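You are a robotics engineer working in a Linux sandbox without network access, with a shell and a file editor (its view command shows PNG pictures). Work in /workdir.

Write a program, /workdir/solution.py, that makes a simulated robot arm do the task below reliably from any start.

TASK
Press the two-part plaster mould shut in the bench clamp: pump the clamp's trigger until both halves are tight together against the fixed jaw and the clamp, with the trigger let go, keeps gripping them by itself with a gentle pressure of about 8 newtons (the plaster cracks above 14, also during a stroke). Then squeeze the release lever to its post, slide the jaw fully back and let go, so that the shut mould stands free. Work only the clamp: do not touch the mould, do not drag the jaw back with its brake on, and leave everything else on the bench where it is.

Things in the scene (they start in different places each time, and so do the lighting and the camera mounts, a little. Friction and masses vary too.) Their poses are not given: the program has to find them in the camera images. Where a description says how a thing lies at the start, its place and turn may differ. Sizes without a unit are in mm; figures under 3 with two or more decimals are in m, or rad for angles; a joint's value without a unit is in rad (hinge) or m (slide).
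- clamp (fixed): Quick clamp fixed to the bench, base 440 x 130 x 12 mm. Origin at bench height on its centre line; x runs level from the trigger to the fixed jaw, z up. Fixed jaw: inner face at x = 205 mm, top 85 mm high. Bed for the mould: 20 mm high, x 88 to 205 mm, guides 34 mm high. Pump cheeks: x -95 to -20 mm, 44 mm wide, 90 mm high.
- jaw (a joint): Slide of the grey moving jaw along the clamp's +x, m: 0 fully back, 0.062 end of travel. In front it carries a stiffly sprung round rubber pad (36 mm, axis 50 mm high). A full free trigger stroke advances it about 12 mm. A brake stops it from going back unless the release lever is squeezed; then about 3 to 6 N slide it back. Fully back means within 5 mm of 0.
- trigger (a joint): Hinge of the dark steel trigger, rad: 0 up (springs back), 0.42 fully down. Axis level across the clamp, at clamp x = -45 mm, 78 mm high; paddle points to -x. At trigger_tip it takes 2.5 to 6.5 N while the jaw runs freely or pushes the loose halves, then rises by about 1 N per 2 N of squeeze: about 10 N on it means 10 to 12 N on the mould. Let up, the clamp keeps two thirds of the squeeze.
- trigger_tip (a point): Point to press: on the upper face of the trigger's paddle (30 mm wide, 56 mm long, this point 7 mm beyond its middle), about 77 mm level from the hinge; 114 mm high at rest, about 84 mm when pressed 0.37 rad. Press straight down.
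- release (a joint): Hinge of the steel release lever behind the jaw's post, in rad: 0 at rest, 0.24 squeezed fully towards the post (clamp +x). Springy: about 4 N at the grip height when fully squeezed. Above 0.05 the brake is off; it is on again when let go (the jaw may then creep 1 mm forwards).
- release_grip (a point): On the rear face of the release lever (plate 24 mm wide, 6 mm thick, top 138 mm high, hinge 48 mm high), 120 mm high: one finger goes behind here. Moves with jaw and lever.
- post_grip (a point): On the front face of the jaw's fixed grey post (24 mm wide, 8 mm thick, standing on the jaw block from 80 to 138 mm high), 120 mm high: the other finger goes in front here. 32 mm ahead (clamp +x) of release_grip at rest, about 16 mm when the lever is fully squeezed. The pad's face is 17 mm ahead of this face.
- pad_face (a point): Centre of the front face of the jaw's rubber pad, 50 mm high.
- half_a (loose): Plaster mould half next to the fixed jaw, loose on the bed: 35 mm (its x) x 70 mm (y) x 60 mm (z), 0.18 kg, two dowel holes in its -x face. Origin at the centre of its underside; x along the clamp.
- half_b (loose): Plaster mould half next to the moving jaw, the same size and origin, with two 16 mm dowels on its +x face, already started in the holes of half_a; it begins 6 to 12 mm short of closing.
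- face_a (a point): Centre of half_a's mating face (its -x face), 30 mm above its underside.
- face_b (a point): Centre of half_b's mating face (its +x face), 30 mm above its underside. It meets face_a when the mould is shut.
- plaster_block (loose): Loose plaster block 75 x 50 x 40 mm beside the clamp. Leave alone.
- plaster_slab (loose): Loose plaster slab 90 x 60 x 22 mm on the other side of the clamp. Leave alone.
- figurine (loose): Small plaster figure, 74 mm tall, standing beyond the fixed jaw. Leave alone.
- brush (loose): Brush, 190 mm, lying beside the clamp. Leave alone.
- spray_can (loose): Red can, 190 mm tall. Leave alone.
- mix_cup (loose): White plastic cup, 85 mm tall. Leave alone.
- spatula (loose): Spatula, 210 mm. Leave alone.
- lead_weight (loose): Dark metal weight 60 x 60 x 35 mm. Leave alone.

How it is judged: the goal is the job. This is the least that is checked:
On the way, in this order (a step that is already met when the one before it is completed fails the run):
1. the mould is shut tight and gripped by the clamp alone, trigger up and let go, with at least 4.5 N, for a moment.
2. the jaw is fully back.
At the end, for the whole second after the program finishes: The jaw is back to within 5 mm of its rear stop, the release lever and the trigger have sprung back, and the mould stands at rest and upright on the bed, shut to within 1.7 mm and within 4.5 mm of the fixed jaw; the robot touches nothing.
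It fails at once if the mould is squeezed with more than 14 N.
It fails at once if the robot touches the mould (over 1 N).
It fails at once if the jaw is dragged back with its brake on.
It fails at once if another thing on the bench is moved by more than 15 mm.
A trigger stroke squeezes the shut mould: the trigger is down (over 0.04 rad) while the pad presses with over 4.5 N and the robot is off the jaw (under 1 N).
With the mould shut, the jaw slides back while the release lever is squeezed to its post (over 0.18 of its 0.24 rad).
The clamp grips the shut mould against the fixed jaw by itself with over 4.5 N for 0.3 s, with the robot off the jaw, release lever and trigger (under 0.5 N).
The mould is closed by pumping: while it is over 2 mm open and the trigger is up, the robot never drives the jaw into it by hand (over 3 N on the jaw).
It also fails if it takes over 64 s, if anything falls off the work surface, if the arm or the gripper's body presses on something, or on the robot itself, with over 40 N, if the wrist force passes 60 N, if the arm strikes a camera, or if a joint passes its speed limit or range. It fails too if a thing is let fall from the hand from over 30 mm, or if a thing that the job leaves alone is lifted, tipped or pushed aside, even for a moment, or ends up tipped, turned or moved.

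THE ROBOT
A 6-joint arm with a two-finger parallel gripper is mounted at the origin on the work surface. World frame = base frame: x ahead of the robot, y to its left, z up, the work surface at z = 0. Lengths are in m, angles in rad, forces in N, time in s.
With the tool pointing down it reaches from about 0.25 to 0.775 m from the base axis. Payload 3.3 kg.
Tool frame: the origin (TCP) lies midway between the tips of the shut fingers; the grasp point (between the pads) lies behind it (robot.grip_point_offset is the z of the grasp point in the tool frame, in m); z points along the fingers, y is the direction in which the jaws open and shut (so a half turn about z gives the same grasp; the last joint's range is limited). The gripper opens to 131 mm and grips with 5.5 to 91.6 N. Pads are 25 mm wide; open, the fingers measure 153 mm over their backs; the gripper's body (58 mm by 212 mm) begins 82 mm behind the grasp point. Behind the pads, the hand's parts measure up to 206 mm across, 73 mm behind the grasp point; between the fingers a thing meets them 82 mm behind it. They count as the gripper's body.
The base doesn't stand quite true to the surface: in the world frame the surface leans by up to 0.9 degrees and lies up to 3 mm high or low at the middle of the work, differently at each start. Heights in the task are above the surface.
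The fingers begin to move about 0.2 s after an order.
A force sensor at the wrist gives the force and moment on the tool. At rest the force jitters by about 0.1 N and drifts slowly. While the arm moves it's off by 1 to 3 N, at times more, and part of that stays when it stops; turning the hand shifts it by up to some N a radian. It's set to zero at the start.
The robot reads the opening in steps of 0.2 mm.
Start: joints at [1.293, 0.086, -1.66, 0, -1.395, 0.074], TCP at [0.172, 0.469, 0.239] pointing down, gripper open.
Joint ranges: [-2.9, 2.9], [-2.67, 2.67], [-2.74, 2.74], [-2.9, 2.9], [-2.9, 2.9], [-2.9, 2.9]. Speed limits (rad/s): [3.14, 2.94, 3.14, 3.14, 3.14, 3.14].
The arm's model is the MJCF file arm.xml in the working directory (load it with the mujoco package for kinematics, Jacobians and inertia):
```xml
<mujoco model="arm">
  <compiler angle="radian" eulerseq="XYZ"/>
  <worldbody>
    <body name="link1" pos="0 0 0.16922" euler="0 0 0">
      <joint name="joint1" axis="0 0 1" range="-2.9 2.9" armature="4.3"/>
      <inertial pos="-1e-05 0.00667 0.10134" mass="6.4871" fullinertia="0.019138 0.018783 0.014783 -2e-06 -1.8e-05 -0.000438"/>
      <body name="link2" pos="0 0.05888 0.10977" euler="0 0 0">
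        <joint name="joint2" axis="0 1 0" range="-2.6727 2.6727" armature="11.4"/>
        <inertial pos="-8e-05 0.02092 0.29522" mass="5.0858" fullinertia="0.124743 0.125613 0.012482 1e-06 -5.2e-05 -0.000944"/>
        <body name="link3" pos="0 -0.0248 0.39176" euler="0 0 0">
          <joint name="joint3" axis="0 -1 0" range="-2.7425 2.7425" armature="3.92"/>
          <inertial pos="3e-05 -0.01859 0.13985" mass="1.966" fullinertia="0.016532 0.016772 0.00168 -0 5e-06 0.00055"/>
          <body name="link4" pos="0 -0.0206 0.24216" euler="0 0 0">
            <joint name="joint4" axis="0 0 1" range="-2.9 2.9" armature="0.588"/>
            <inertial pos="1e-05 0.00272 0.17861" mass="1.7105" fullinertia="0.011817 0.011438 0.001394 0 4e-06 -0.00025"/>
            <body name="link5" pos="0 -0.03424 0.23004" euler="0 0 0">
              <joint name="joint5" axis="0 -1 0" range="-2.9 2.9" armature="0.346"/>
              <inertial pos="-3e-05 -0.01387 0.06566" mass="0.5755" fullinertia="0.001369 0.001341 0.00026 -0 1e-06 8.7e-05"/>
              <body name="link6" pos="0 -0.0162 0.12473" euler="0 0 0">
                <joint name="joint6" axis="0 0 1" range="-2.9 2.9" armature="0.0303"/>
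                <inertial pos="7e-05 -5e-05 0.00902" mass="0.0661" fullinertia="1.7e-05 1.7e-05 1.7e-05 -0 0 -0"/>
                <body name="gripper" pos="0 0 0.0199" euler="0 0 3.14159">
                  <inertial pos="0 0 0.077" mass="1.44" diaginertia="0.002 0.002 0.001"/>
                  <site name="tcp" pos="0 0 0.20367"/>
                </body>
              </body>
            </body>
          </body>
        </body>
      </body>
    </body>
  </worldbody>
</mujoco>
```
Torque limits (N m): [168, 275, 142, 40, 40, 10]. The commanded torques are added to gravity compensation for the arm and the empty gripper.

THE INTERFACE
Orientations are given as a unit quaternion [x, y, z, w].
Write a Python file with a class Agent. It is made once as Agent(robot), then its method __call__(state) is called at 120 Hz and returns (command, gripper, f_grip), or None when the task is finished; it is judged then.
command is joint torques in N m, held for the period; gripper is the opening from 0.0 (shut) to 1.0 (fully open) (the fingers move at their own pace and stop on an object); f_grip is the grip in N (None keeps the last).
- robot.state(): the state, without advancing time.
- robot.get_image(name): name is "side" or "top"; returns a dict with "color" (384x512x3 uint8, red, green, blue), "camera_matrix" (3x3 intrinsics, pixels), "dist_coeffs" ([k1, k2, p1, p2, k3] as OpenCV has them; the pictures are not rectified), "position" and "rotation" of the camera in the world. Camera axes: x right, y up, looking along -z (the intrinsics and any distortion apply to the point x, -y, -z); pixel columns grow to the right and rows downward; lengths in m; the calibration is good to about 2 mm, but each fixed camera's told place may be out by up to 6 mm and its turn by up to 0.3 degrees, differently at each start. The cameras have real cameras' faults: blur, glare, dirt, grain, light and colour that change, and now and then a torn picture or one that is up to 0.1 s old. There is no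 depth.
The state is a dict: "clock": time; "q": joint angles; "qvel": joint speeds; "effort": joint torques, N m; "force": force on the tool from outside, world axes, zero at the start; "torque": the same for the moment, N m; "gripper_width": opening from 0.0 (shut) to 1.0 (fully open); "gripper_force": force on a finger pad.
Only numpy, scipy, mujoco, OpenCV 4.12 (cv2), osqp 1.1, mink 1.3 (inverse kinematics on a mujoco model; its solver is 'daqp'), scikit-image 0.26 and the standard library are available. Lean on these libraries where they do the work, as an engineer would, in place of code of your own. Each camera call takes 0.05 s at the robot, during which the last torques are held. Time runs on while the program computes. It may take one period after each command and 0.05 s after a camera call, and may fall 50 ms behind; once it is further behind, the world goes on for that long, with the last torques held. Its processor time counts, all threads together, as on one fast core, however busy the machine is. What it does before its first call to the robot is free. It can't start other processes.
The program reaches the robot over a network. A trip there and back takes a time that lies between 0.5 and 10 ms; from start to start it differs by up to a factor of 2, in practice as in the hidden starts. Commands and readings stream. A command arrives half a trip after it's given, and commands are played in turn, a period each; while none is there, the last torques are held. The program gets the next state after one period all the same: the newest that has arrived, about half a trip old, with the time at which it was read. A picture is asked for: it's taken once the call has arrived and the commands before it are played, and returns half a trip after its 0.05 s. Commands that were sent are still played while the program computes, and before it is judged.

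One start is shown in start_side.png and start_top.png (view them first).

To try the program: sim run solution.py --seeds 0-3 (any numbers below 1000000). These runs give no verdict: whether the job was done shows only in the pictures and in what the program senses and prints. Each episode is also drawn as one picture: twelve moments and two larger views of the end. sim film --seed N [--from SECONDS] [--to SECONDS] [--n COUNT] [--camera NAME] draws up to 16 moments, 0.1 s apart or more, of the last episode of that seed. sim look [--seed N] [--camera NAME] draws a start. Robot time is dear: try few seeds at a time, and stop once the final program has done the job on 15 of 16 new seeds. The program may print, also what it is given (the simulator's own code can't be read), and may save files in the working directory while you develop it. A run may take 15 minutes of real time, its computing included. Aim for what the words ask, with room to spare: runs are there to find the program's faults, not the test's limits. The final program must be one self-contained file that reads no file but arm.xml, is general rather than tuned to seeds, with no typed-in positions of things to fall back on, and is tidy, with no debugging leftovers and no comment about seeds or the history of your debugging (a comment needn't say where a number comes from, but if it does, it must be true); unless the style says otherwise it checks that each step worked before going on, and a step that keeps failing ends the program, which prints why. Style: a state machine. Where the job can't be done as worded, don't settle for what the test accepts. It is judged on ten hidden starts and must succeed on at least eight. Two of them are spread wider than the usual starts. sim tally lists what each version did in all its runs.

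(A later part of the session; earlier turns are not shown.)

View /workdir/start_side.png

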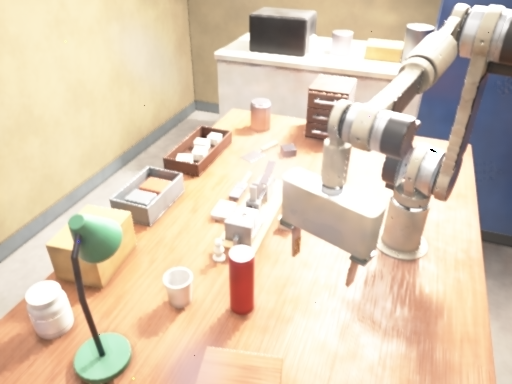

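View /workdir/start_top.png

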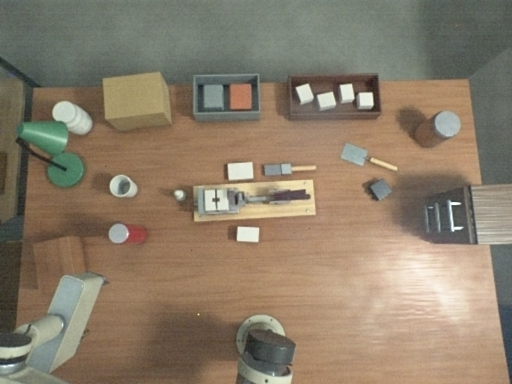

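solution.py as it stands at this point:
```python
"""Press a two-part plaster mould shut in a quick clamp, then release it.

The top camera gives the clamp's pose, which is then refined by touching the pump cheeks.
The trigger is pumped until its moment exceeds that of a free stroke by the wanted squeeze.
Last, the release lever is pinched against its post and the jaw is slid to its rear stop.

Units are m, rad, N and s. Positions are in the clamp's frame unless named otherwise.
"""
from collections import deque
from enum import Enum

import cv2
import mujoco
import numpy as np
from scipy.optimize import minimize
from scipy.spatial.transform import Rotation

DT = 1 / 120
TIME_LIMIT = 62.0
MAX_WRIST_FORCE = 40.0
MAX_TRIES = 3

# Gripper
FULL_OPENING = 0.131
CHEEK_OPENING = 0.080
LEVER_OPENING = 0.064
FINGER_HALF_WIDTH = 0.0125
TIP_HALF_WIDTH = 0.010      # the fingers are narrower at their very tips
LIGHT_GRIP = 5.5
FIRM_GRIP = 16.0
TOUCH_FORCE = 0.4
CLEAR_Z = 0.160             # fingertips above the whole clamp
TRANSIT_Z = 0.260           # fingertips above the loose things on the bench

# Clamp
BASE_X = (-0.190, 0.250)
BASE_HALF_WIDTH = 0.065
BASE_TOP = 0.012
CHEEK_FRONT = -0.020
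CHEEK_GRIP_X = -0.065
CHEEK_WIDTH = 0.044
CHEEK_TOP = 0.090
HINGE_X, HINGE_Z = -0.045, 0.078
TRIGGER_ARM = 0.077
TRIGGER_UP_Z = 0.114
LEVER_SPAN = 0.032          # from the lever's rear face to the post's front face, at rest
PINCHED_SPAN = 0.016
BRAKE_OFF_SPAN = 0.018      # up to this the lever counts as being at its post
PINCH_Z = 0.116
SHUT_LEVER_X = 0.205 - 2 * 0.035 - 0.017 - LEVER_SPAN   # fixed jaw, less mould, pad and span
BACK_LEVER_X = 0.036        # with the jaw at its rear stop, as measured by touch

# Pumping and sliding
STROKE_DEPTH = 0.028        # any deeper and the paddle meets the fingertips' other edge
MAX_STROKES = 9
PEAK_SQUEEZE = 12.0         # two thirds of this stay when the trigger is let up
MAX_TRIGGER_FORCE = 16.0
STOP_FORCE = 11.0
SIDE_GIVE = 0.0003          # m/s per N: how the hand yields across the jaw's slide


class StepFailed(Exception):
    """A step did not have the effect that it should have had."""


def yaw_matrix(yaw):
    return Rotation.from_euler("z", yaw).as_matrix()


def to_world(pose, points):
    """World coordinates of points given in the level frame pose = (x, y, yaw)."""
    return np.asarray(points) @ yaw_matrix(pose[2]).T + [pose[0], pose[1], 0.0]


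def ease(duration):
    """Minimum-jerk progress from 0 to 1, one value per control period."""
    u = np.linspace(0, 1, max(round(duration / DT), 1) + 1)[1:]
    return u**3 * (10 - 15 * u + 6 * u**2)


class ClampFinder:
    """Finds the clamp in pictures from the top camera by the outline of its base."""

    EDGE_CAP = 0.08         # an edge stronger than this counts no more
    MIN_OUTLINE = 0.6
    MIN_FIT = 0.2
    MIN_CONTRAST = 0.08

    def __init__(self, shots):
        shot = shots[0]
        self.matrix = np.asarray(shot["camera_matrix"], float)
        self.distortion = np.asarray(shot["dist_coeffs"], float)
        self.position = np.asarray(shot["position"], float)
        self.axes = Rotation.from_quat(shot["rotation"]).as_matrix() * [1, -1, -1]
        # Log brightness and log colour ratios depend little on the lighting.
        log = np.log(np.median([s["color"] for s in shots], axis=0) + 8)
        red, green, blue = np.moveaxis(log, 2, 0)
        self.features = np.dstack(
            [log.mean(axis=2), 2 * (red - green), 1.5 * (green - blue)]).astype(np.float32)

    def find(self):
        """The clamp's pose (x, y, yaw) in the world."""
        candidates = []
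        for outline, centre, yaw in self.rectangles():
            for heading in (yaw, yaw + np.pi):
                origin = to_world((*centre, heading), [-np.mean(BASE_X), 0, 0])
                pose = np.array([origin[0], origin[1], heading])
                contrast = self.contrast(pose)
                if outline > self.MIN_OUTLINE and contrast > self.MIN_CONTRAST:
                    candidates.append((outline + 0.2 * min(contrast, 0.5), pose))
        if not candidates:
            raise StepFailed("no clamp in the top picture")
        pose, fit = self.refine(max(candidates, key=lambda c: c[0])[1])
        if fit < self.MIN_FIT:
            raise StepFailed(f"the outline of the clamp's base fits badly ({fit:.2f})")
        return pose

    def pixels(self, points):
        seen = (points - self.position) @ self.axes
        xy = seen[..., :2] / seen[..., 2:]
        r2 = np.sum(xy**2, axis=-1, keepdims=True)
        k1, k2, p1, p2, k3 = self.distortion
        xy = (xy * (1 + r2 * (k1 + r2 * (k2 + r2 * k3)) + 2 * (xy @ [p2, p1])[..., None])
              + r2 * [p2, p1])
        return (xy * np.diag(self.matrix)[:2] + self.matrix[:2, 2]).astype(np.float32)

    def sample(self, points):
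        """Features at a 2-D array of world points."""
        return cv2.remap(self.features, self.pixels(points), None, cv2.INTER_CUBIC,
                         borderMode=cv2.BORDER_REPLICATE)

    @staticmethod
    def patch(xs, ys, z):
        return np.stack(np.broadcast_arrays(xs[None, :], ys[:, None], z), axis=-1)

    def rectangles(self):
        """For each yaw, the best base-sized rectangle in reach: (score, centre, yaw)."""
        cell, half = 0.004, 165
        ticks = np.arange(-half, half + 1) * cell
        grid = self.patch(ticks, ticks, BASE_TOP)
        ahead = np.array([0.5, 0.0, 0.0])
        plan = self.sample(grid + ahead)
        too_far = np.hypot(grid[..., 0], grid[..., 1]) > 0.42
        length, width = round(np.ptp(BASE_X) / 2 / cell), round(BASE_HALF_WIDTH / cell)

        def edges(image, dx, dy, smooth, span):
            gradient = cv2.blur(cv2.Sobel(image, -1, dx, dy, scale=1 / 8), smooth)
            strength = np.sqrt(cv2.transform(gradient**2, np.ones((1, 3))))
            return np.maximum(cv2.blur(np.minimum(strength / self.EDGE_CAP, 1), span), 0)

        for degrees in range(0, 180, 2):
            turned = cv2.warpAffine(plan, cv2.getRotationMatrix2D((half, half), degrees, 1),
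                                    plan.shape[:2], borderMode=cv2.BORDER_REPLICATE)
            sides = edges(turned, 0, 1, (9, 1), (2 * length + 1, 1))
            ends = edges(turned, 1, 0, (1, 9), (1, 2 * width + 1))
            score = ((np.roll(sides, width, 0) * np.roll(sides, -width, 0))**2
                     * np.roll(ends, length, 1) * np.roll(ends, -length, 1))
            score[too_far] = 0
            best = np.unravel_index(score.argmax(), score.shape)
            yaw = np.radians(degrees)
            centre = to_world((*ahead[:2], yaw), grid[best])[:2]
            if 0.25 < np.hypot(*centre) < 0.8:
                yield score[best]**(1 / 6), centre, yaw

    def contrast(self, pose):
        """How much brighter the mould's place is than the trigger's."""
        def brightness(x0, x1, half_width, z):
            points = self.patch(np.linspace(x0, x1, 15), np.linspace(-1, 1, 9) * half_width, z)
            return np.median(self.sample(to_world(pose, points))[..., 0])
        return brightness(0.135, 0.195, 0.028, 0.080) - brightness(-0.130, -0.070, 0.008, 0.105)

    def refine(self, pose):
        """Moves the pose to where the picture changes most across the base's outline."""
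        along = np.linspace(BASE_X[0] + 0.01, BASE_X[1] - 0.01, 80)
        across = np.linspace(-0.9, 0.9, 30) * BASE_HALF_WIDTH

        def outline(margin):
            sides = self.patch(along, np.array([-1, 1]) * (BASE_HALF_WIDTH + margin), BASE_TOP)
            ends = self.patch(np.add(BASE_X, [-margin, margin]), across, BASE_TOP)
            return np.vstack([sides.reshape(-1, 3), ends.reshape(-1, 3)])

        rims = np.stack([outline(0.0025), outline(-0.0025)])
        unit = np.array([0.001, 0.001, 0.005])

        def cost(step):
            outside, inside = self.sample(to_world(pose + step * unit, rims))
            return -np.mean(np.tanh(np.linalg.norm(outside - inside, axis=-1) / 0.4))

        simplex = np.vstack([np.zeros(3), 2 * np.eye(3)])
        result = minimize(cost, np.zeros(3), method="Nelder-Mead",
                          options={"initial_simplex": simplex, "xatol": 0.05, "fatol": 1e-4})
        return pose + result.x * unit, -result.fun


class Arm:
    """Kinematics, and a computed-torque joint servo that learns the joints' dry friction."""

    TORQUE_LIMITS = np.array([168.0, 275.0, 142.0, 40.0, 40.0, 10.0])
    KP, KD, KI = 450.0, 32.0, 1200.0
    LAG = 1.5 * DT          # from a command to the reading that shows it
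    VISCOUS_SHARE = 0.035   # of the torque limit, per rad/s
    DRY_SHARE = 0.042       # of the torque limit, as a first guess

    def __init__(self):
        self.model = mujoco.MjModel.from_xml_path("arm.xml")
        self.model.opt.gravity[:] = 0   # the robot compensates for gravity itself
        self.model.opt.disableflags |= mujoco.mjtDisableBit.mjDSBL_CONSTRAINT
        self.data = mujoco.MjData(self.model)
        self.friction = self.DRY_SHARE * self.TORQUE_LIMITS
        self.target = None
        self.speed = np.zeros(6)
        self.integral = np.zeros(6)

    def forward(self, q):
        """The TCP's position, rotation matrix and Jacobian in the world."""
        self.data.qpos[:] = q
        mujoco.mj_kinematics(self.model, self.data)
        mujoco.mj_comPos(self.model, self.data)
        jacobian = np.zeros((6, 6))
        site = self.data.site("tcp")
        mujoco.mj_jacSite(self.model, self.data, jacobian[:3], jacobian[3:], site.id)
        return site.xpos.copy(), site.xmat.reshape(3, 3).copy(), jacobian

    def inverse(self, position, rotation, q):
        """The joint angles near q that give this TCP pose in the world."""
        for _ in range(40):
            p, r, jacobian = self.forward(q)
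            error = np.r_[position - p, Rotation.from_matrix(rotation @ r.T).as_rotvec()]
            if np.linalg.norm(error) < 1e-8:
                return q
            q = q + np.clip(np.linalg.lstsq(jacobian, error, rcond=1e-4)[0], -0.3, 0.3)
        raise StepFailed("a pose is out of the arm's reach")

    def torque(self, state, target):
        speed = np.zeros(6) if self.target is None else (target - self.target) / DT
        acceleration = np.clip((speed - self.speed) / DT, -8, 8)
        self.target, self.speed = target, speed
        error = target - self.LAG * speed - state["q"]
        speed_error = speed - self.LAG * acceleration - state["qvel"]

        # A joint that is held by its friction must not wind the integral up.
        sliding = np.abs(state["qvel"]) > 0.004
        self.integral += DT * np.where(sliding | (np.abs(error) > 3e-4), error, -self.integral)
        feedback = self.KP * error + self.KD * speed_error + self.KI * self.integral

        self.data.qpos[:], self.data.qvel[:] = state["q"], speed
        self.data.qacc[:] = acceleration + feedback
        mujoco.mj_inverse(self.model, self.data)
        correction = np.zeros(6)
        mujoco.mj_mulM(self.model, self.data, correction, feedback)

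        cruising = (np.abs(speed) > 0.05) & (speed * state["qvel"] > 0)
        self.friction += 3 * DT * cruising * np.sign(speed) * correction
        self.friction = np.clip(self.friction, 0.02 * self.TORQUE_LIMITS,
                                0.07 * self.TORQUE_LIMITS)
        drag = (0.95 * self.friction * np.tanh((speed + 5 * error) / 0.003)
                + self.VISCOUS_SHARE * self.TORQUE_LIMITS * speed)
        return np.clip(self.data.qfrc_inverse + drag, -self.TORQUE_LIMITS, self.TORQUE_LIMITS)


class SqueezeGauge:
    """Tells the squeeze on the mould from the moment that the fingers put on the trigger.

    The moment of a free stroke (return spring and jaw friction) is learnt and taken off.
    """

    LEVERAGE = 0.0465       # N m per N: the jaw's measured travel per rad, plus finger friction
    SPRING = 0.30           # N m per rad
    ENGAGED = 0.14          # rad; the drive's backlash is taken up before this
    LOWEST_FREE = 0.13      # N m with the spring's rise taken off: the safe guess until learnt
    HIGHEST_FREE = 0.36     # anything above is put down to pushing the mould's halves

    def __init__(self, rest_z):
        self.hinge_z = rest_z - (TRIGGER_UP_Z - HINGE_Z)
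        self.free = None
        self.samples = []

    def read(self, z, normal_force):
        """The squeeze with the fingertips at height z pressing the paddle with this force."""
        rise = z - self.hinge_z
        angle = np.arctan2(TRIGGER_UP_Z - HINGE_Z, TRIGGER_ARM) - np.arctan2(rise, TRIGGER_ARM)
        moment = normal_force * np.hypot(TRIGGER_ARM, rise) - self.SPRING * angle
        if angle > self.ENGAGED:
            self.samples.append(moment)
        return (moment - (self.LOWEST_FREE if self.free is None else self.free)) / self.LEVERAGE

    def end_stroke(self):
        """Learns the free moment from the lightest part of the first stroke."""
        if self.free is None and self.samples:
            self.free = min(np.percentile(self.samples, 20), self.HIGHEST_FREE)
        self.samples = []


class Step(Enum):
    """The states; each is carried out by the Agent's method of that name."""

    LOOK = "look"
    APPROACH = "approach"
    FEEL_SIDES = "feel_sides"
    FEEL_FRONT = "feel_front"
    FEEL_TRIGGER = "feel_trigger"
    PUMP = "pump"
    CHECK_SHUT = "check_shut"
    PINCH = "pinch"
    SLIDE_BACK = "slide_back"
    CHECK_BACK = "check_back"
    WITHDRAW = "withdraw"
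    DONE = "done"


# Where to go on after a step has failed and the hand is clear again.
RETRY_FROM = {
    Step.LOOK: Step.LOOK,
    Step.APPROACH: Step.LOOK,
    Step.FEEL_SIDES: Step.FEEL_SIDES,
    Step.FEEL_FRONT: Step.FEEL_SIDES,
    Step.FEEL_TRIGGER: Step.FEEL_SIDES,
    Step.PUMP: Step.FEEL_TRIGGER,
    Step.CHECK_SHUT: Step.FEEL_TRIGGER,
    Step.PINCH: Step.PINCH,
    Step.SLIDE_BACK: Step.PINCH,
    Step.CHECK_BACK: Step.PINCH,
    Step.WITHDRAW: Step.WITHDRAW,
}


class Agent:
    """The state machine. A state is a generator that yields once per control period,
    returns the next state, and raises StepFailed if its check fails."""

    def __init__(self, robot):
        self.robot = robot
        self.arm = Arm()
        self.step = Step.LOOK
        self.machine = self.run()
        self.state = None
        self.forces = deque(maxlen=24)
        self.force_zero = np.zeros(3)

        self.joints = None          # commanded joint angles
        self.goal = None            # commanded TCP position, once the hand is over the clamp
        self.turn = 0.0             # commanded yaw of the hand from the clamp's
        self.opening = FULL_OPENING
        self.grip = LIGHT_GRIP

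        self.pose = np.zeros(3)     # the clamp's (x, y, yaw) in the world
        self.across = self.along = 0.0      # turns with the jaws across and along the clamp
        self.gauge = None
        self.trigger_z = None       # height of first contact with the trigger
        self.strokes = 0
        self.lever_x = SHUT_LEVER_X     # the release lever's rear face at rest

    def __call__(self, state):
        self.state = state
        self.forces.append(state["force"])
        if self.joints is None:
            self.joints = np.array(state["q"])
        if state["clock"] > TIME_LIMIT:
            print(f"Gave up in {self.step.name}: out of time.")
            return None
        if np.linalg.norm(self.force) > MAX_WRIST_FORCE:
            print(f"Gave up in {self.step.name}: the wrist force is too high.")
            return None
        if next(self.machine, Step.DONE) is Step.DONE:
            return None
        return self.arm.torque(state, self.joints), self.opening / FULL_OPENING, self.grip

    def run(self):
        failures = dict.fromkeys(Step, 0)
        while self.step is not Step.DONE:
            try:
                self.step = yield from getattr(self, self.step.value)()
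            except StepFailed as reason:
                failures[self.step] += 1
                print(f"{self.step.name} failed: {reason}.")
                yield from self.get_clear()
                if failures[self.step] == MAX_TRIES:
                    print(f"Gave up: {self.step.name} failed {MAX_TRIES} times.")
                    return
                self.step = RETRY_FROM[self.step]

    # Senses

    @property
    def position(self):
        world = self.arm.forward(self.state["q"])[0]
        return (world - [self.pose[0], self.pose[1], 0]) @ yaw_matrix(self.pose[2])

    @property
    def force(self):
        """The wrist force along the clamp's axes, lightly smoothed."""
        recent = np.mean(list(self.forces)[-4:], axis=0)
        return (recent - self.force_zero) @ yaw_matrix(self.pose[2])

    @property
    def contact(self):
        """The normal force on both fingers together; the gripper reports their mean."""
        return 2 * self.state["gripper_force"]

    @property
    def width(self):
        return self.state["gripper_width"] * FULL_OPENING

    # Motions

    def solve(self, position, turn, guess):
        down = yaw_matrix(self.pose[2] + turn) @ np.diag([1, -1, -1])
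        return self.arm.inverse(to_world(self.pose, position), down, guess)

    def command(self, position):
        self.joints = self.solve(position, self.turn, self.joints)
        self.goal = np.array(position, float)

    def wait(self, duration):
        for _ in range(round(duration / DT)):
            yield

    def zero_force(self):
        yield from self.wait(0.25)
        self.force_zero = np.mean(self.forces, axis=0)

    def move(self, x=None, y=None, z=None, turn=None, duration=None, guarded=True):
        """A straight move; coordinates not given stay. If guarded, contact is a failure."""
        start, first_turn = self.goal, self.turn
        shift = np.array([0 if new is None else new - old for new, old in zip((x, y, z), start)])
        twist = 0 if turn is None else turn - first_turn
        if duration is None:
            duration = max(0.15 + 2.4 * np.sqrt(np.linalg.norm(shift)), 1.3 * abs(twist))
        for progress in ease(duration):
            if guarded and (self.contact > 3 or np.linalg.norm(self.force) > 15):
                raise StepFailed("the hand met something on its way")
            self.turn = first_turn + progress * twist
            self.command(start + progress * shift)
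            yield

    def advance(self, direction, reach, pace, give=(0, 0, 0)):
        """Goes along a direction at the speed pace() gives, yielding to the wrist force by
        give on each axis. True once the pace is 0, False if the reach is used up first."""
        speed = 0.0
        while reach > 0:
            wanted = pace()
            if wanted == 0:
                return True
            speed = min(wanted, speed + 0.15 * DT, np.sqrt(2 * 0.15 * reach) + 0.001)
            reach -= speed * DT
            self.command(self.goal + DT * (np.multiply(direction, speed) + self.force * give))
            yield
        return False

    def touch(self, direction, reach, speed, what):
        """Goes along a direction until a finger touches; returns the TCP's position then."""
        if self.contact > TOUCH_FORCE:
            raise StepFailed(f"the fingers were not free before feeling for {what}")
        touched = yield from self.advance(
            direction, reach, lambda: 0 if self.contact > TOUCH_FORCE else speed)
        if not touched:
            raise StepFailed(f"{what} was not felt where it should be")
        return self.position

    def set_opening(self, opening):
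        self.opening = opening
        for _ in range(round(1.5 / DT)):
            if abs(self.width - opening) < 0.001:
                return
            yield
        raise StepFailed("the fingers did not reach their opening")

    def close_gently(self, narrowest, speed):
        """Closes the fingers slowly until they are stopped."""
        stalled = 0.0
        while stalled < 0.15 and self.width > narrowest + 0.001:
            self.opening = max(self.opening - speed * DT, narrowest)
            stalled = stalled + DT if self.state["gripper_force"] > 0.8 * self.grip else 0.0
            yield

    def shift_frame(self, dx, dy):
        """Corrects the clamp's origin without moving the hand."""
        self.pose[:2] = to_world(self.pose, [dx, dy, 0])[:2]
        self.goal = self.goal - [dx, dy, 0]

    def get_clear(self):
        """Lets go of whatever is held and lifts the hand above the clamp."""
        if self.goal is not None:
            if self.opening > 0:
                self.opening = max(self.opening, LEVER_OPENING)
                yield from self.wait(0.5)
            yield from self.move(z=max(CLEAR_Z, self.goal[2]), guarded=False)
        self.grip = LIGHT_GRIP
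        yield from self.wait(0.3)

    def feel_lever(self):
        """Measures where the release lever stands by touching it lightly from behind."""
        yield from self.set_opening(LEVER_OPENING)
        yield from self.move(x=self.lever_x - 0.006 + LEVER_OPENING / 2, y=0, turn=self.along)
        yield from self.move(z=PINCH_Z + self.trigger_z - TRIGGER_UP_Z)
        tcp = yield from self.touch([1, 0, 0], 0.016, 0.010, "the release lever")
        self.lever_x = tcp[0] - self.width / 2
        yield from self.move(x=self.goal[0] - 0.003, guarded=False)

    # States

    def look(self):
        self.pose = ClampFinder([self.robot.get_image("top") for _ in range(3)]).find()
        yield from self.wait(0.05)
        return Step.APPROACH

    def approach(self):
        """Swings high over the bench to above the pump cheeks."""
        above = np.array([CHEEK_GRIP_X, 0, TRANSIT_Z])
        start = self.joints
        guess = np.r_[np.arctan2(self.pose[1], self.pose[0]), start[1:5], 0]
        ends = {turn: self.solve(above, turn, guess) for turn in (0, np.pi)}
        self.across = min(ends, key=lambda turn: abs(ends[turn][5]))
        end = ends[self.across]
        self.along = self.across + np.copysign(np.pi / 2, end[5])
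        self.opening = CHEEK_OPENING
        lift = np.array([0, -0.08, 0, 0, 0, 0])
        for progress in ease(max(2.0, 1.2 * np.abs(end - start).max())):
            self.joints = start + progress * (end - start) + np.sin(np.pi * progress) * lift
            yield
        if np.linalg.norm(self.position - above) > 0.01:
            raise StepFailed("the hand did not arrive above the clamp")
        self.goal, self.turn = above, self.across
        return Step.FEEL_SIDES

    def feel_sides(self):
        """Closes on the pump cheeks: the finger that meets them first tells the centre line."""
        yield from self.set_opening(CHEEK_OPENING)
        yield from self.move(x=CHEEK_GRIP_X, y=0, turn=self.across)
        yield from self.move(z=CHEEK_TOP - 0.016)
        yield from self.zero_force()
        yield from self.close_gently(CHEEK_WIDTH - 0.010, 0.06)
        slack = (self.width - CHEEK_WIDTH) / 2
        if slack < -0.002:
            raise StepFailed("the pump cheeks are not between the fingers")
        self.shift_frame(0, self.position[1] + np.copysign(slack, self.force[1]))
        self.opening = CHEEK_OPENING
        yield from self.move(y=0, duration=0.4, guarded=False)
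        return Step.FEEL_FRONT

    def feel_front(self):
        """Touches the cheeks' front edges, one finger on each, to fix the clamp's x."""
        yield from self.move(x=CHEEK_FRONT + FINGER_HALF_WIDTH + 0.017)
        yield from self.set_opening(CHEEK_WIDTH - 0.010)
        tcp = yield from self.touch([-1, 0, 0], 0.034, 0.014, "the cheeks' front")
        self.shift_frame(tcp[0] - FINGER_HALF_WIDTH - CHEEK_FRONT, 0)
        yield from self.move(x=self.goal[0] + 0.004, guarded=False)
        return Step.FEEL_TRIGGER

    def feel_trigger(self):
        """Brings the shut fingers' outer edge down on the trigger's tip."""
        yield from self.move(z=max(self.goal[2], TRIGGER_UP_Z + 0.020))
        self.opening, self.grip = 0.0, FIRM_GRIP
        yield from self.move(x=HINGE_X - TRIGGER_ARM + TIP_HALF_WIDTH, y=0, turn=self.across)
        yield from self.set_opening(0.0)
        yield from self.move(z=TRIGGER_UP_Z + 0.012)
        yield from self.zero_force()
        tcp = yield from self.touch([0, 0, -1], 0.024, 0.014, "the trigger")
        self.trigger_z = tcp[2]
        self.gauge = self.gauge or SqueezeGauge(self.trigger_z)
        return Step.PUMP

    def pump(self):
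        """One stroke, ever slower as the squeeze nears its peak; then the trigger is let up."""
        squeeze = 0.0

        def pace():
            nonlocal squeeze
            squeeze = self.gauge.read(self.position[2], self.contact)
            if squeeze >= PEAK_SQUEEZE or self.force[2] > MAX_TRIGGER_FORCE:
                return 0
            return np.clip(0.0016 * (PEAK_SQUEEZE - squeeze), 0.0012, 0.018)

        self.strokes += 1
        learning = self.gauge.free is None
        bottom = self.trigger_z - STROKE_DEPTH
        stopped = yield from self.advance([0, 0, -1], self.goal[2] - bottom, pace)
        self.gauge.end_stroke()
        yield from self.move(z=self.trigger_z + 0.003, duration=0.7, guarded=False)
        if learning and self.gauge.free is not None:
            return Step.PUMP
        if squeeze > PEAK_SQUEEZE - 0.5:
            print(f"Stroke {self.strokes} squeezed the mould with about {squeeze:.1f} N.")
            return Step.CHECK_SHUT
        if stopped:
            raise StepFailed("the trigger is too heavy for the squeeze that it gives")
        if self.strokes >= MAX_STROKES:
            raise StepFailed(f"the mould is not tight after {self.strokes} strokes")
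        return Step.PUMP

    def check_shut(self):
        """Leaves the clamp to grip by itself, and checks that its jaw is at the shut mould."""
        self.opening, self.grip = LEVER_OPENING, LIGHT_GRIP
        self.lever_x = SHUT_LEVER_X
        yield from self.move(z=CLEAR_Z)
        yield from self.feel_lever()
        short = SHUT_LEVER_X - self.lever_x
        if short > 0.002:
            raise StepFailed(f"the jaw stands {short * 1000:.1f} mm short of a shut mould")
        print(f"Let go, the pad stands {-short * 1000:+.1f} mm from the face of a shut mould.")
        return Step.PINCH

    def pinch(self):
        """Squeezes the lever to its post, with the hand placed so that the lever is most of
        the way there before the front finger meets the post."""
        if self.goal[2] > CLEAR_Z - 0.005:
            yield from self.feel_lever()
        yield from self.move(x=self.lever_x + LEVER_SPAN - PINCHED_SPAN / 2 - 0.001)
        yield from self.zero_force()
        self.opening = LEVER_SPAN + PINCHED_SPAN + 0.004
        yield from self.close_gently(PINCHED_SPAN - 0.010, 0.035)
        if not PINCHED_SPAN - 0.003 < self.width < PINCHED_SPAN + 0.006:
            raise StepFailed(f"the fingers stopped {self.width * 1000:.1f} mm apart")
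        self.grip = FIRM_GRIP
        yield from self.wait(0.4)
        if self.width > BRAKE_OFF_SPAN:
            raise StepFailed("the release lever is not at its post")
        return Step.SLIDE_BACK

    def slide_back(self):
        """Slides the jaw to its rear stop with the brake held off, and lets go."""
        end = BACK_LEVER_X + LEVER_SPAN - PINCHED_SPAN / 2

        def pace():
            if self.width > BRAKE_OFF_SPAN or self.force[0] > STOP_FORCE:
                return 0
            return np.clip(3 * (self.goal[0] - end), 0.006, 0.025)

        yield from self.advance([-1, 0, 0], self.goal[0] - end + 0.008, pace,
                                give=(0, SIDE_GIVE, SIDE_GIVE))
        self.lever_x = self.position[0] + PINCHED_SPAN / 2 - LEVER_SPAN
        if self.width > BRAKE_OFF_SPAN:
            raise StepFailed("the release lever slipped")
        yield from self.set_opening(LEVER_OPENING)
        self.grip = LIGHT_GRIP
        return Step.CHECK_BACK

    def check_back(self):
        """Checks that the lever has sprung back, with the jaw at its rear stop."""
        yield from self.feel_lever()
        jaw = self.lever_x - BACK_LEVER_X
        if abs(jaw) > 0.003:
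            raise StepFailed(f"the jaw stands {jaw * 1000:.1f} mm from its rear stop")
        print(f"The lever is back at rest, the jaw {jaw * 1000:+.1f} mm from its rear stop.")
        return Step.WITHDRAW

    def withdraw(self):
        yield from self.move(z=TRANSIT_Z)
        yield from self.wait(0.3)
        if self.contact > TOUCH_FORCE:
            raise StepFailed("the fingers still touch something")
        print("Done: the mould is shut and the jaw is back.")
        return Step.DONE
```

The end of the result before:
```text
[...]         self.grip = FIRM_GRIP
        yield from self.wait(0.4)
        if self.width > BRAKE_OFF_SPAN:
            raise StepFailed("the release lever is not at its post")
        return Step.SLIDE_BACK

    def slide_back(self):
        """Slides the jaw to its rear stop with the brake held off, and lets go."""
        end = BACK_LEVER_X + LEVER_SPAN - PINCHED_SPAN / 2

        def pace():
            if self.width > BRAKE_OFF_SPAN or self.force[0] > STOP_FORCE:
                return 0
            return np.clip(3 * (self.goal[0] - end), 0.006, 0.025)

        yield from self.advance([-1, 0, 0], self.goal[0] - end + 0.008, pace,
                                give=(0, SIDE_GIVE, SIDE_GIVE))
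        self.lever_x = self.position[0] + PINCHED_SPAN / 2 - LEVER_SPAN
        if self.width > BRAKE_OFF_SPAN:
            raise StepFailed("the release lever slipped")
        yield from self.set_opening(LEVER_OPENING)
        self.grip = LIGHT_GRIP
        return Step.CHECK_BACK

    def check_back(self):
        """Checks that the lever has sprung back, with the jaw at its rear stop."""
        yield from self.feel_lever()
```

```bash
cd /workdir; python - <<'E'
s=open('solution.py').read()
def r(a,b):
    global s
    assert a in s,a
    s=s.replace(a,b)
r("if not PINCHED_SPAN - 0.003 < self.width < PINCHED_SPAN + 0.006:","if abs(self.width - PINCHED_SPAN) > 0.005:")
r("# the fingers are narrower at their very tips","# from the TCP to the fingertips' edge that meets the trigger")
r("""        if self.goal[2] > CLEAR_Z - 0.005:
""","""        if self.goal[2] > CLEAR_Z - 0.005:      # the hand was lifted clear after a failure
""")
r("""        if learning and self.gauge.free is not None:
""","""        if learning and self.gauge.free is not None:    # this stroke's readings were guesses
""")
open('solution.py','w').write(s)
E
sim run solution.py --seeds 2001-2008
```

```text
seed 2001: ran (39.33 s, 0.32 s of it while the program computed)
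  peaks (forces smoothed over 0.04 s; joint_speed as a share of its limit): {'wrist_N': 15.16, 'joint_speed': 0.38}
  printed:
    Stroke 5 squeezed the mould with about 12.0 N.
    Let go, the pad stands +0.8 mm from the face of a shut mould.
    The lever is back at rest, the jaw +0.4 mm from its rear stop.
    Done: the mould is shut and the jaw is back.
seed 2002: ran (39.2 s, 0.31 s of it while the program computed)
  peaks (forces smoothed over 0.04 s; joint_speed as a share of its limit): {'wrist_N': 14.94, 'joint_speed': 0.55}
  printed:
    Stroke 5 squeezed the mould with about 12.0 N.
    Let go, the pad stands +0.5 mm from the face of a shut mould.
    The lever is back at rest, the jaw +0.1 mm from its rear stop.
    Done: the mould is shut and the jaw is back.
seed 2003: ran (39.13 s, 0.33 s of it while the program computed)
  peaks (forces smoothed over 0.04 s; joint_speed as a share of its limit): {'wrist_N': 14.84, 'joint_speed': 0.4}
  printed:
    Stroke 5 squeezed the mould with about 12.0 N.
    Let go, the pad stands +0.8 mm from the face of a shut mould.
    The lever is back at rest, the jaw +0.4 mm from its rear stop.
    Done: the mould is shut and the jaw is back.
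seed 2004: ran (38.86 s, 0.3 s of it while the program computed)
  peaks (forces smoothed over 0.04 s; joint_speed as a share of its limit): {'wrist_N': 14.18, 'joint_speed': 0.42}
  printed:
    Stroke 5 squeezed the mould with about 12.1 N.
    Let go, the pad stands +0.2 mm from the face of a shut mould.
    The lever is back at rest, the jaw -0.1 mm from its rear stop.
    Done: the mould is shut and the jaw is back.
seed 2005: ran (36.86 s, 0.26 s of it while the program computed)
  peaks (forces smoothed over 0.04 s; joint_speed as a share of its limit): {'wrist_N': 14.72, 'joint_speed': 0.38}
  printed:
    Stroke 4 squeezed the mould with about 12.0 N.
    Let go, the pad stands -0.0 mm from the face of a shut mould.
    The lever is back at rest, the jaw -0.3 mm from its rear stop.
    Done: the mould is shut and the jaw is back.
seed 2006: ran (36.32 s, 0.28 s of it while the program computed)
  peaks (forces smoothed over 0.04 s; joint_speed as a share of its limit): {'wrist_N': 14.25, 'joint_speed': 0.45}
  printed:
    Stroke 4 squeezed the mould with about 12.1 N.
    Let go, the pad stands +0.4 mm from the face of a shut mould.
    The lever is back at rest, the jaw +0.1 mm from its rear stop.
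    Done: the mould is shut and the jaw is back.
seed 2007: ran (34.3 s, 0.27 s of it while the program computed)
  peaks (forces smoothed over 0.04 s; joint_speed as a share of its limit): {'wrist_N': 15.54, 'joint_speed': 0.43}
  printed:
    Stroke 3 squeezed the mould with about 12.0 N.
    Let go, the pad stands -0.2 mm from the face of a shut mould.
    The lever is back at rest, the jaw -0.4 mm from its rear stop.
    Done: the mould is shut and the jaw is back.
seed 2008: ran (38.49 s, 0.26 s of it while the program computed)
  peaks (forces smoothed over 0.04 s; joint_speed as a share of its limit): {'wrist_N': 14.25, 'joint_speed': 0.56}
  printed:
    Stroke 5 squeezed the mould with about 12.0 N.
    Let go, the pad stands +0.3 mm from the face of a shut mould.
    The lever is back at rest, the jaw -0.0 mm from its rear stop.
    Done: the mould is shut and the jaw is back.
seed 2001 drawn, picture: /workdir/pics/film_24_2001.png
seed 2002 drawn, picture: /workdir/pics/film_24_2002.png
seed 2003 drawn, picture: /workdir/pics/film_24_2003.png
seed 2004 drawn, picture: /workdir/pics/film_24_2004.png
seed 2005 drawn, picture: /workdir/pics/film_24_2005.png
seed 2006 drawn, picture: /workdir/pics/film_24_2006.png
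seed 2007 drawn, picture: /workdir/pics/film_24_2007.png
seed 2008 drawn, picture: /workdir/pics/film_24_2008.png
8 run
```

```bash
cd /workdir; sim run solution.py --seeds 2009-2016; python - <<'E'
import cv2,glob,numpy as np
fs=sorted(glob.glob('pics/film_*_20[01]?.png'),key=lambda f:f[-8:])
T=[]
for f in fs:
    im=cv2.imread(f)
    a=cv2.resize(im[:225,:300],(600,450),interpolation=cv2.INTER_CUBIC)[120:420,130:380];b=im[675:,600:][120:420,130:380]
    t=np.hstack([a,b]);cv2.putText(t,f[-8:-4],(5,15),0,.5,(0,255,255),1);T.append(t)
cv2.imwrite('pics/ends.png',np.vstack([np.hstack(T[i:i+4]) for i in range(0,16,4)]))
T=[cv2.resize(cv2.imread(f)[675:,:600][130:300,170:420],None,fx=2,fy=2,interpolation=cv2.INTER_CUBIC) for f in fs]
cv2.imwrite('pics/ends_top.png',np.vstack([np.hstack(T[i:i+4]) for i in range(0,16,4)]))
E
sim tally
```

View /workdir/pics/ends.png

View /workdir/pics/ends_top.png

```text
seed 2009: ran (37.0 s, 0.35 s of it while the program computed)
  peaks (forces smoothed over 0.04 s; joint_speed as a share of its limit): {'wrist_N': 14.99, 'joint_speed': 0.45}
  printed:
    Stroke 4 squeezed the mould with about 12.0 N.
    Let go, the pad stands +0.0 mm from the face of a shut mould.
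    The lever is back at rest, the jaw -0.3 mm from its rear stop.
    Done: the mould is shut and the jaw is back.
seed 2010: ran (39.03 s, 0.32 s of it while the program computed)
  peaks (forces smoothed over 0.04 s; joint_speed as a share of its limit): {'wrist_N': 15.03, 'joint_speed': 0.57}
  printed:
    Stroke 5 squeezed the mould with about 12.1 N.
    Let go, the pad stands +0.2 mm from the face of a shut mould.
    The lever is back at rest, the jaw -0.0 mm from its rear stop.
    Done: the mould is shut and the jaw is back.
seed 2011: ran (34.25 s, 0.29 s of it while the program computed)
  peaks (forces smoothed over 0.04 s; joint_speed as a share of its limit): {'wrist_N': 15.63, 'joint_speed': 0.45}
  printed:
    Stroke 3 squeezed the mould with about 12.0 N.
    Let go, the pad stands +0.0 mm from the face of a shut mould.
    The lever is back at rest, the jaw -0.2 mm from its rear stop.
    Done: the mould is shut and the jaw is back.
seed 2012: ran (36.02 s, 0.3 s of it while the program computed)
  peaks (forces smoothed over 0.04 s; joint_speed as a share of its limit): {'wrist_N': 15.69, 'joint_speed': 0.58}
  printed:
    Stroke 4 squeezed the mould with about 12.0 N.
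    Let go, the pad stands +0.8 mm from the face of a shut mould.
    The lever is back at rest, the jaw +0.4 mm from its rear stop.
    Done: the mould is shut and the jaw is back.
seed 2013: ran (38.48 s, 0.32 s of it while the program computed)
  peaks (forces smoothed over 0.04 s; joint_speed as a share of its limit): {'wrist_N': 14.67, 'joint_speed': 0.43}
  printed:
    Stroke 5 squeezed the mould with about 12.0 N.
    Let go, the pad stands +0.3 mm from the face of a shut mould.
    The lever is back at rest, the jaw +0.1 mm from its rear stop.
    Done: the mould is shut and the jaw is back.
seed 2014: ran (39.14 s, 0.37 s of it while the program computed)
  peaks (forces smoothed over 0.04 s; joint_speed as a share of its limit): {'wrist_N': 15.45, 'joint_speed': 0.42}
  printed:
    Stroke 5 squeezed the mould with about 12.0 N.
    Let go, the pad stands -0.4 mm from the face of a shut mould.
    The lever is back at rest, the jaw -0.6 mm from its rear stop.
    Done: the mould is shut and the jaw is back.
seed 2015: ran (41.48 s, 0.36 s of it while the program computed)
  peaks (forces smoothed over 0.04 s; joint_speed as a share of its limit): {'wrist_N': 15.29, 'joint_speed': 0.45}
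  printed:
    Stroke 6 squeezed the mould with about 12.0 N.
    Let go, the pad stands +1.0 mm from the face of a shut mould.
    The lever is back at rest, the jaw +0.5 mm from its rear stop.
    Done: the mould is shut and the jaw is back.
seed 2016: ran (36.16 s, 0.36 s of it while the program computed)
  peaks (forces smoothed over 0.04 s; joint_speed as a share of its limit): {'wrist_N': 15.07, 'joint_speed': 0.56}
  printed:
    Stroke 4 squeezed the mould with about 12.0 N.
    Let go, the pad stands +0.1 mm from the face of a shut mould.
    The lever is back at rest, the jaw -0.2 mm from its rear stop.
    Done: the mould is shut and the jaw is back.
seed 2009 drawn, picture: /workdir/pics/film_32_2009.png
seed 2010 drawn, picture: /workdir/pics/film_32_2010.png
seed 2011 drawn, picture: /workdir/pics/film_32_2011.png
seed 2012 drawn, picture: /workdir/pics/film_32_2012.png
seed 2013 drawn, picture: /workdir/pics/film_32_2013.png
seed 2014 drawn, picture: /workdir/pics/film_32_2014.png
seed 2015 drawn, picture: /workdir/pics/film_32_2015.png
seed 2016 drawn, picture: /workdir/pics/film_32_2016.png
8 run
version 1, grab.py: 8 runs, on seeds 0-7; peak wrist force 0 N, highest fall 0 mm, largest shift of a thing to be left alone 0 mm
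version 2, exp1.py: 1 runs, on seeds 2; peak wrist force 13 N, highest fall 0 mm, largest shift of a thing to be left alone 0 mm
version 3, dev.py: 1 runs, on seeds 3; peak wrist force 16 N, highest fall 0 mm, largest shift of a thing to be left alone 0 mm
version 4, cal.py: 1 runs, on seeds 4; peak wrist force 14 N, highest fall 0 mm, largest shift of a thing to be left alone 0 mm
version 5, cal.py: 1 runs, on seeds 4; peak wrist force 16 N, highest fall 0 mm, largest shift of a thing to be left alone 0 mm
version 6, cal.py: 1 runs, on seeds 6; peak wrist force 16 N, highest fall 0 mm, largest shift of a thing to be left alone 0 mm
version 7, dev.py: 3 runs, on seeds 124-125,132; peak wrist force 15 N, highest fall 0 mm, largest shift of a thing to be left alone 0 mm
version 8, solution.py as it stands: 16 runs, on seeds 2001-2016; peak wrist force 16 N, highest fall 0 mm, largest shift of a thing to be left alone 0 mm
```

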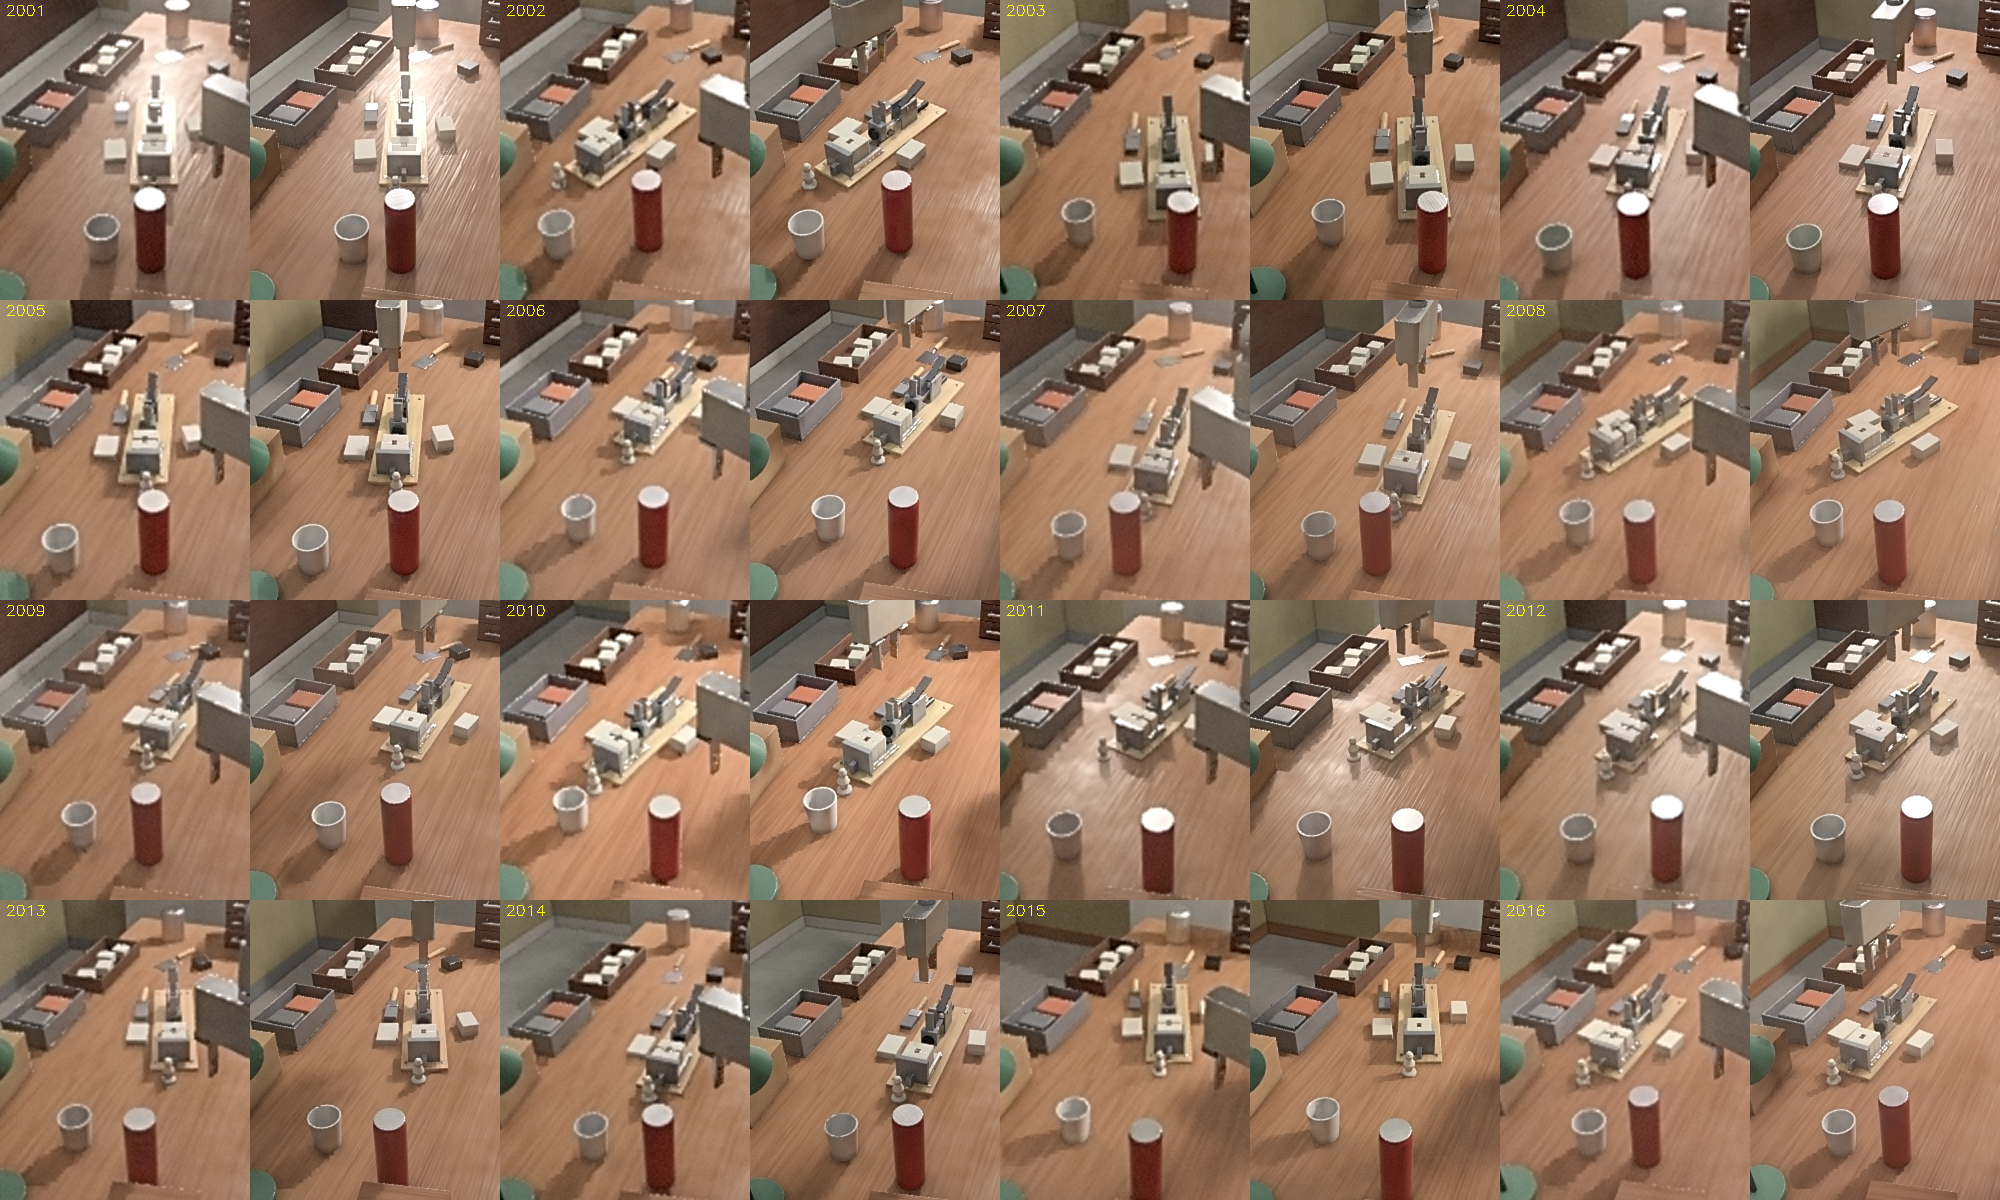

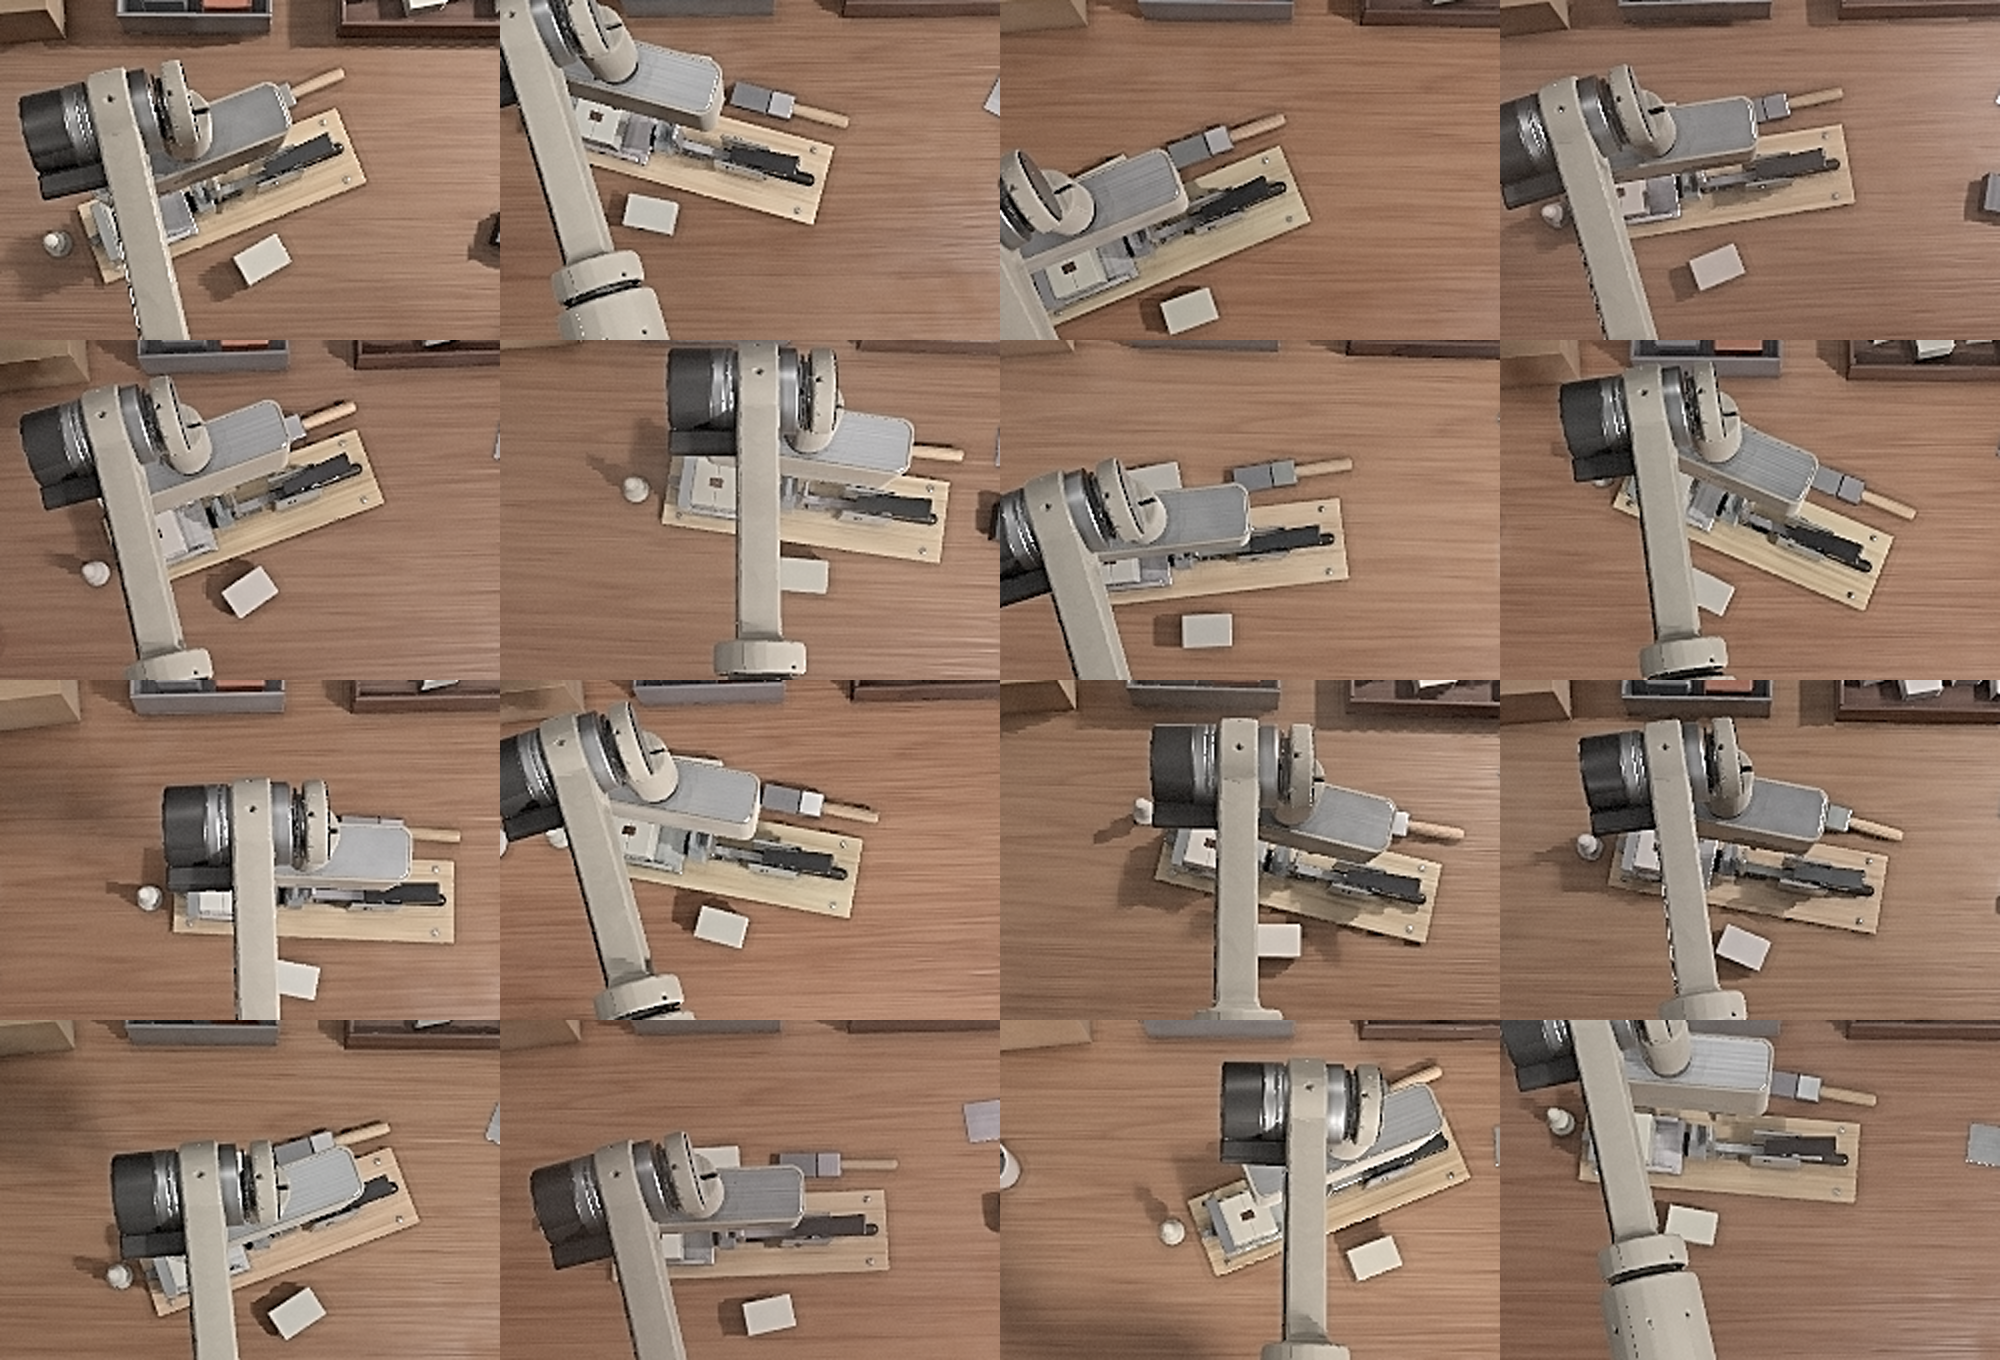

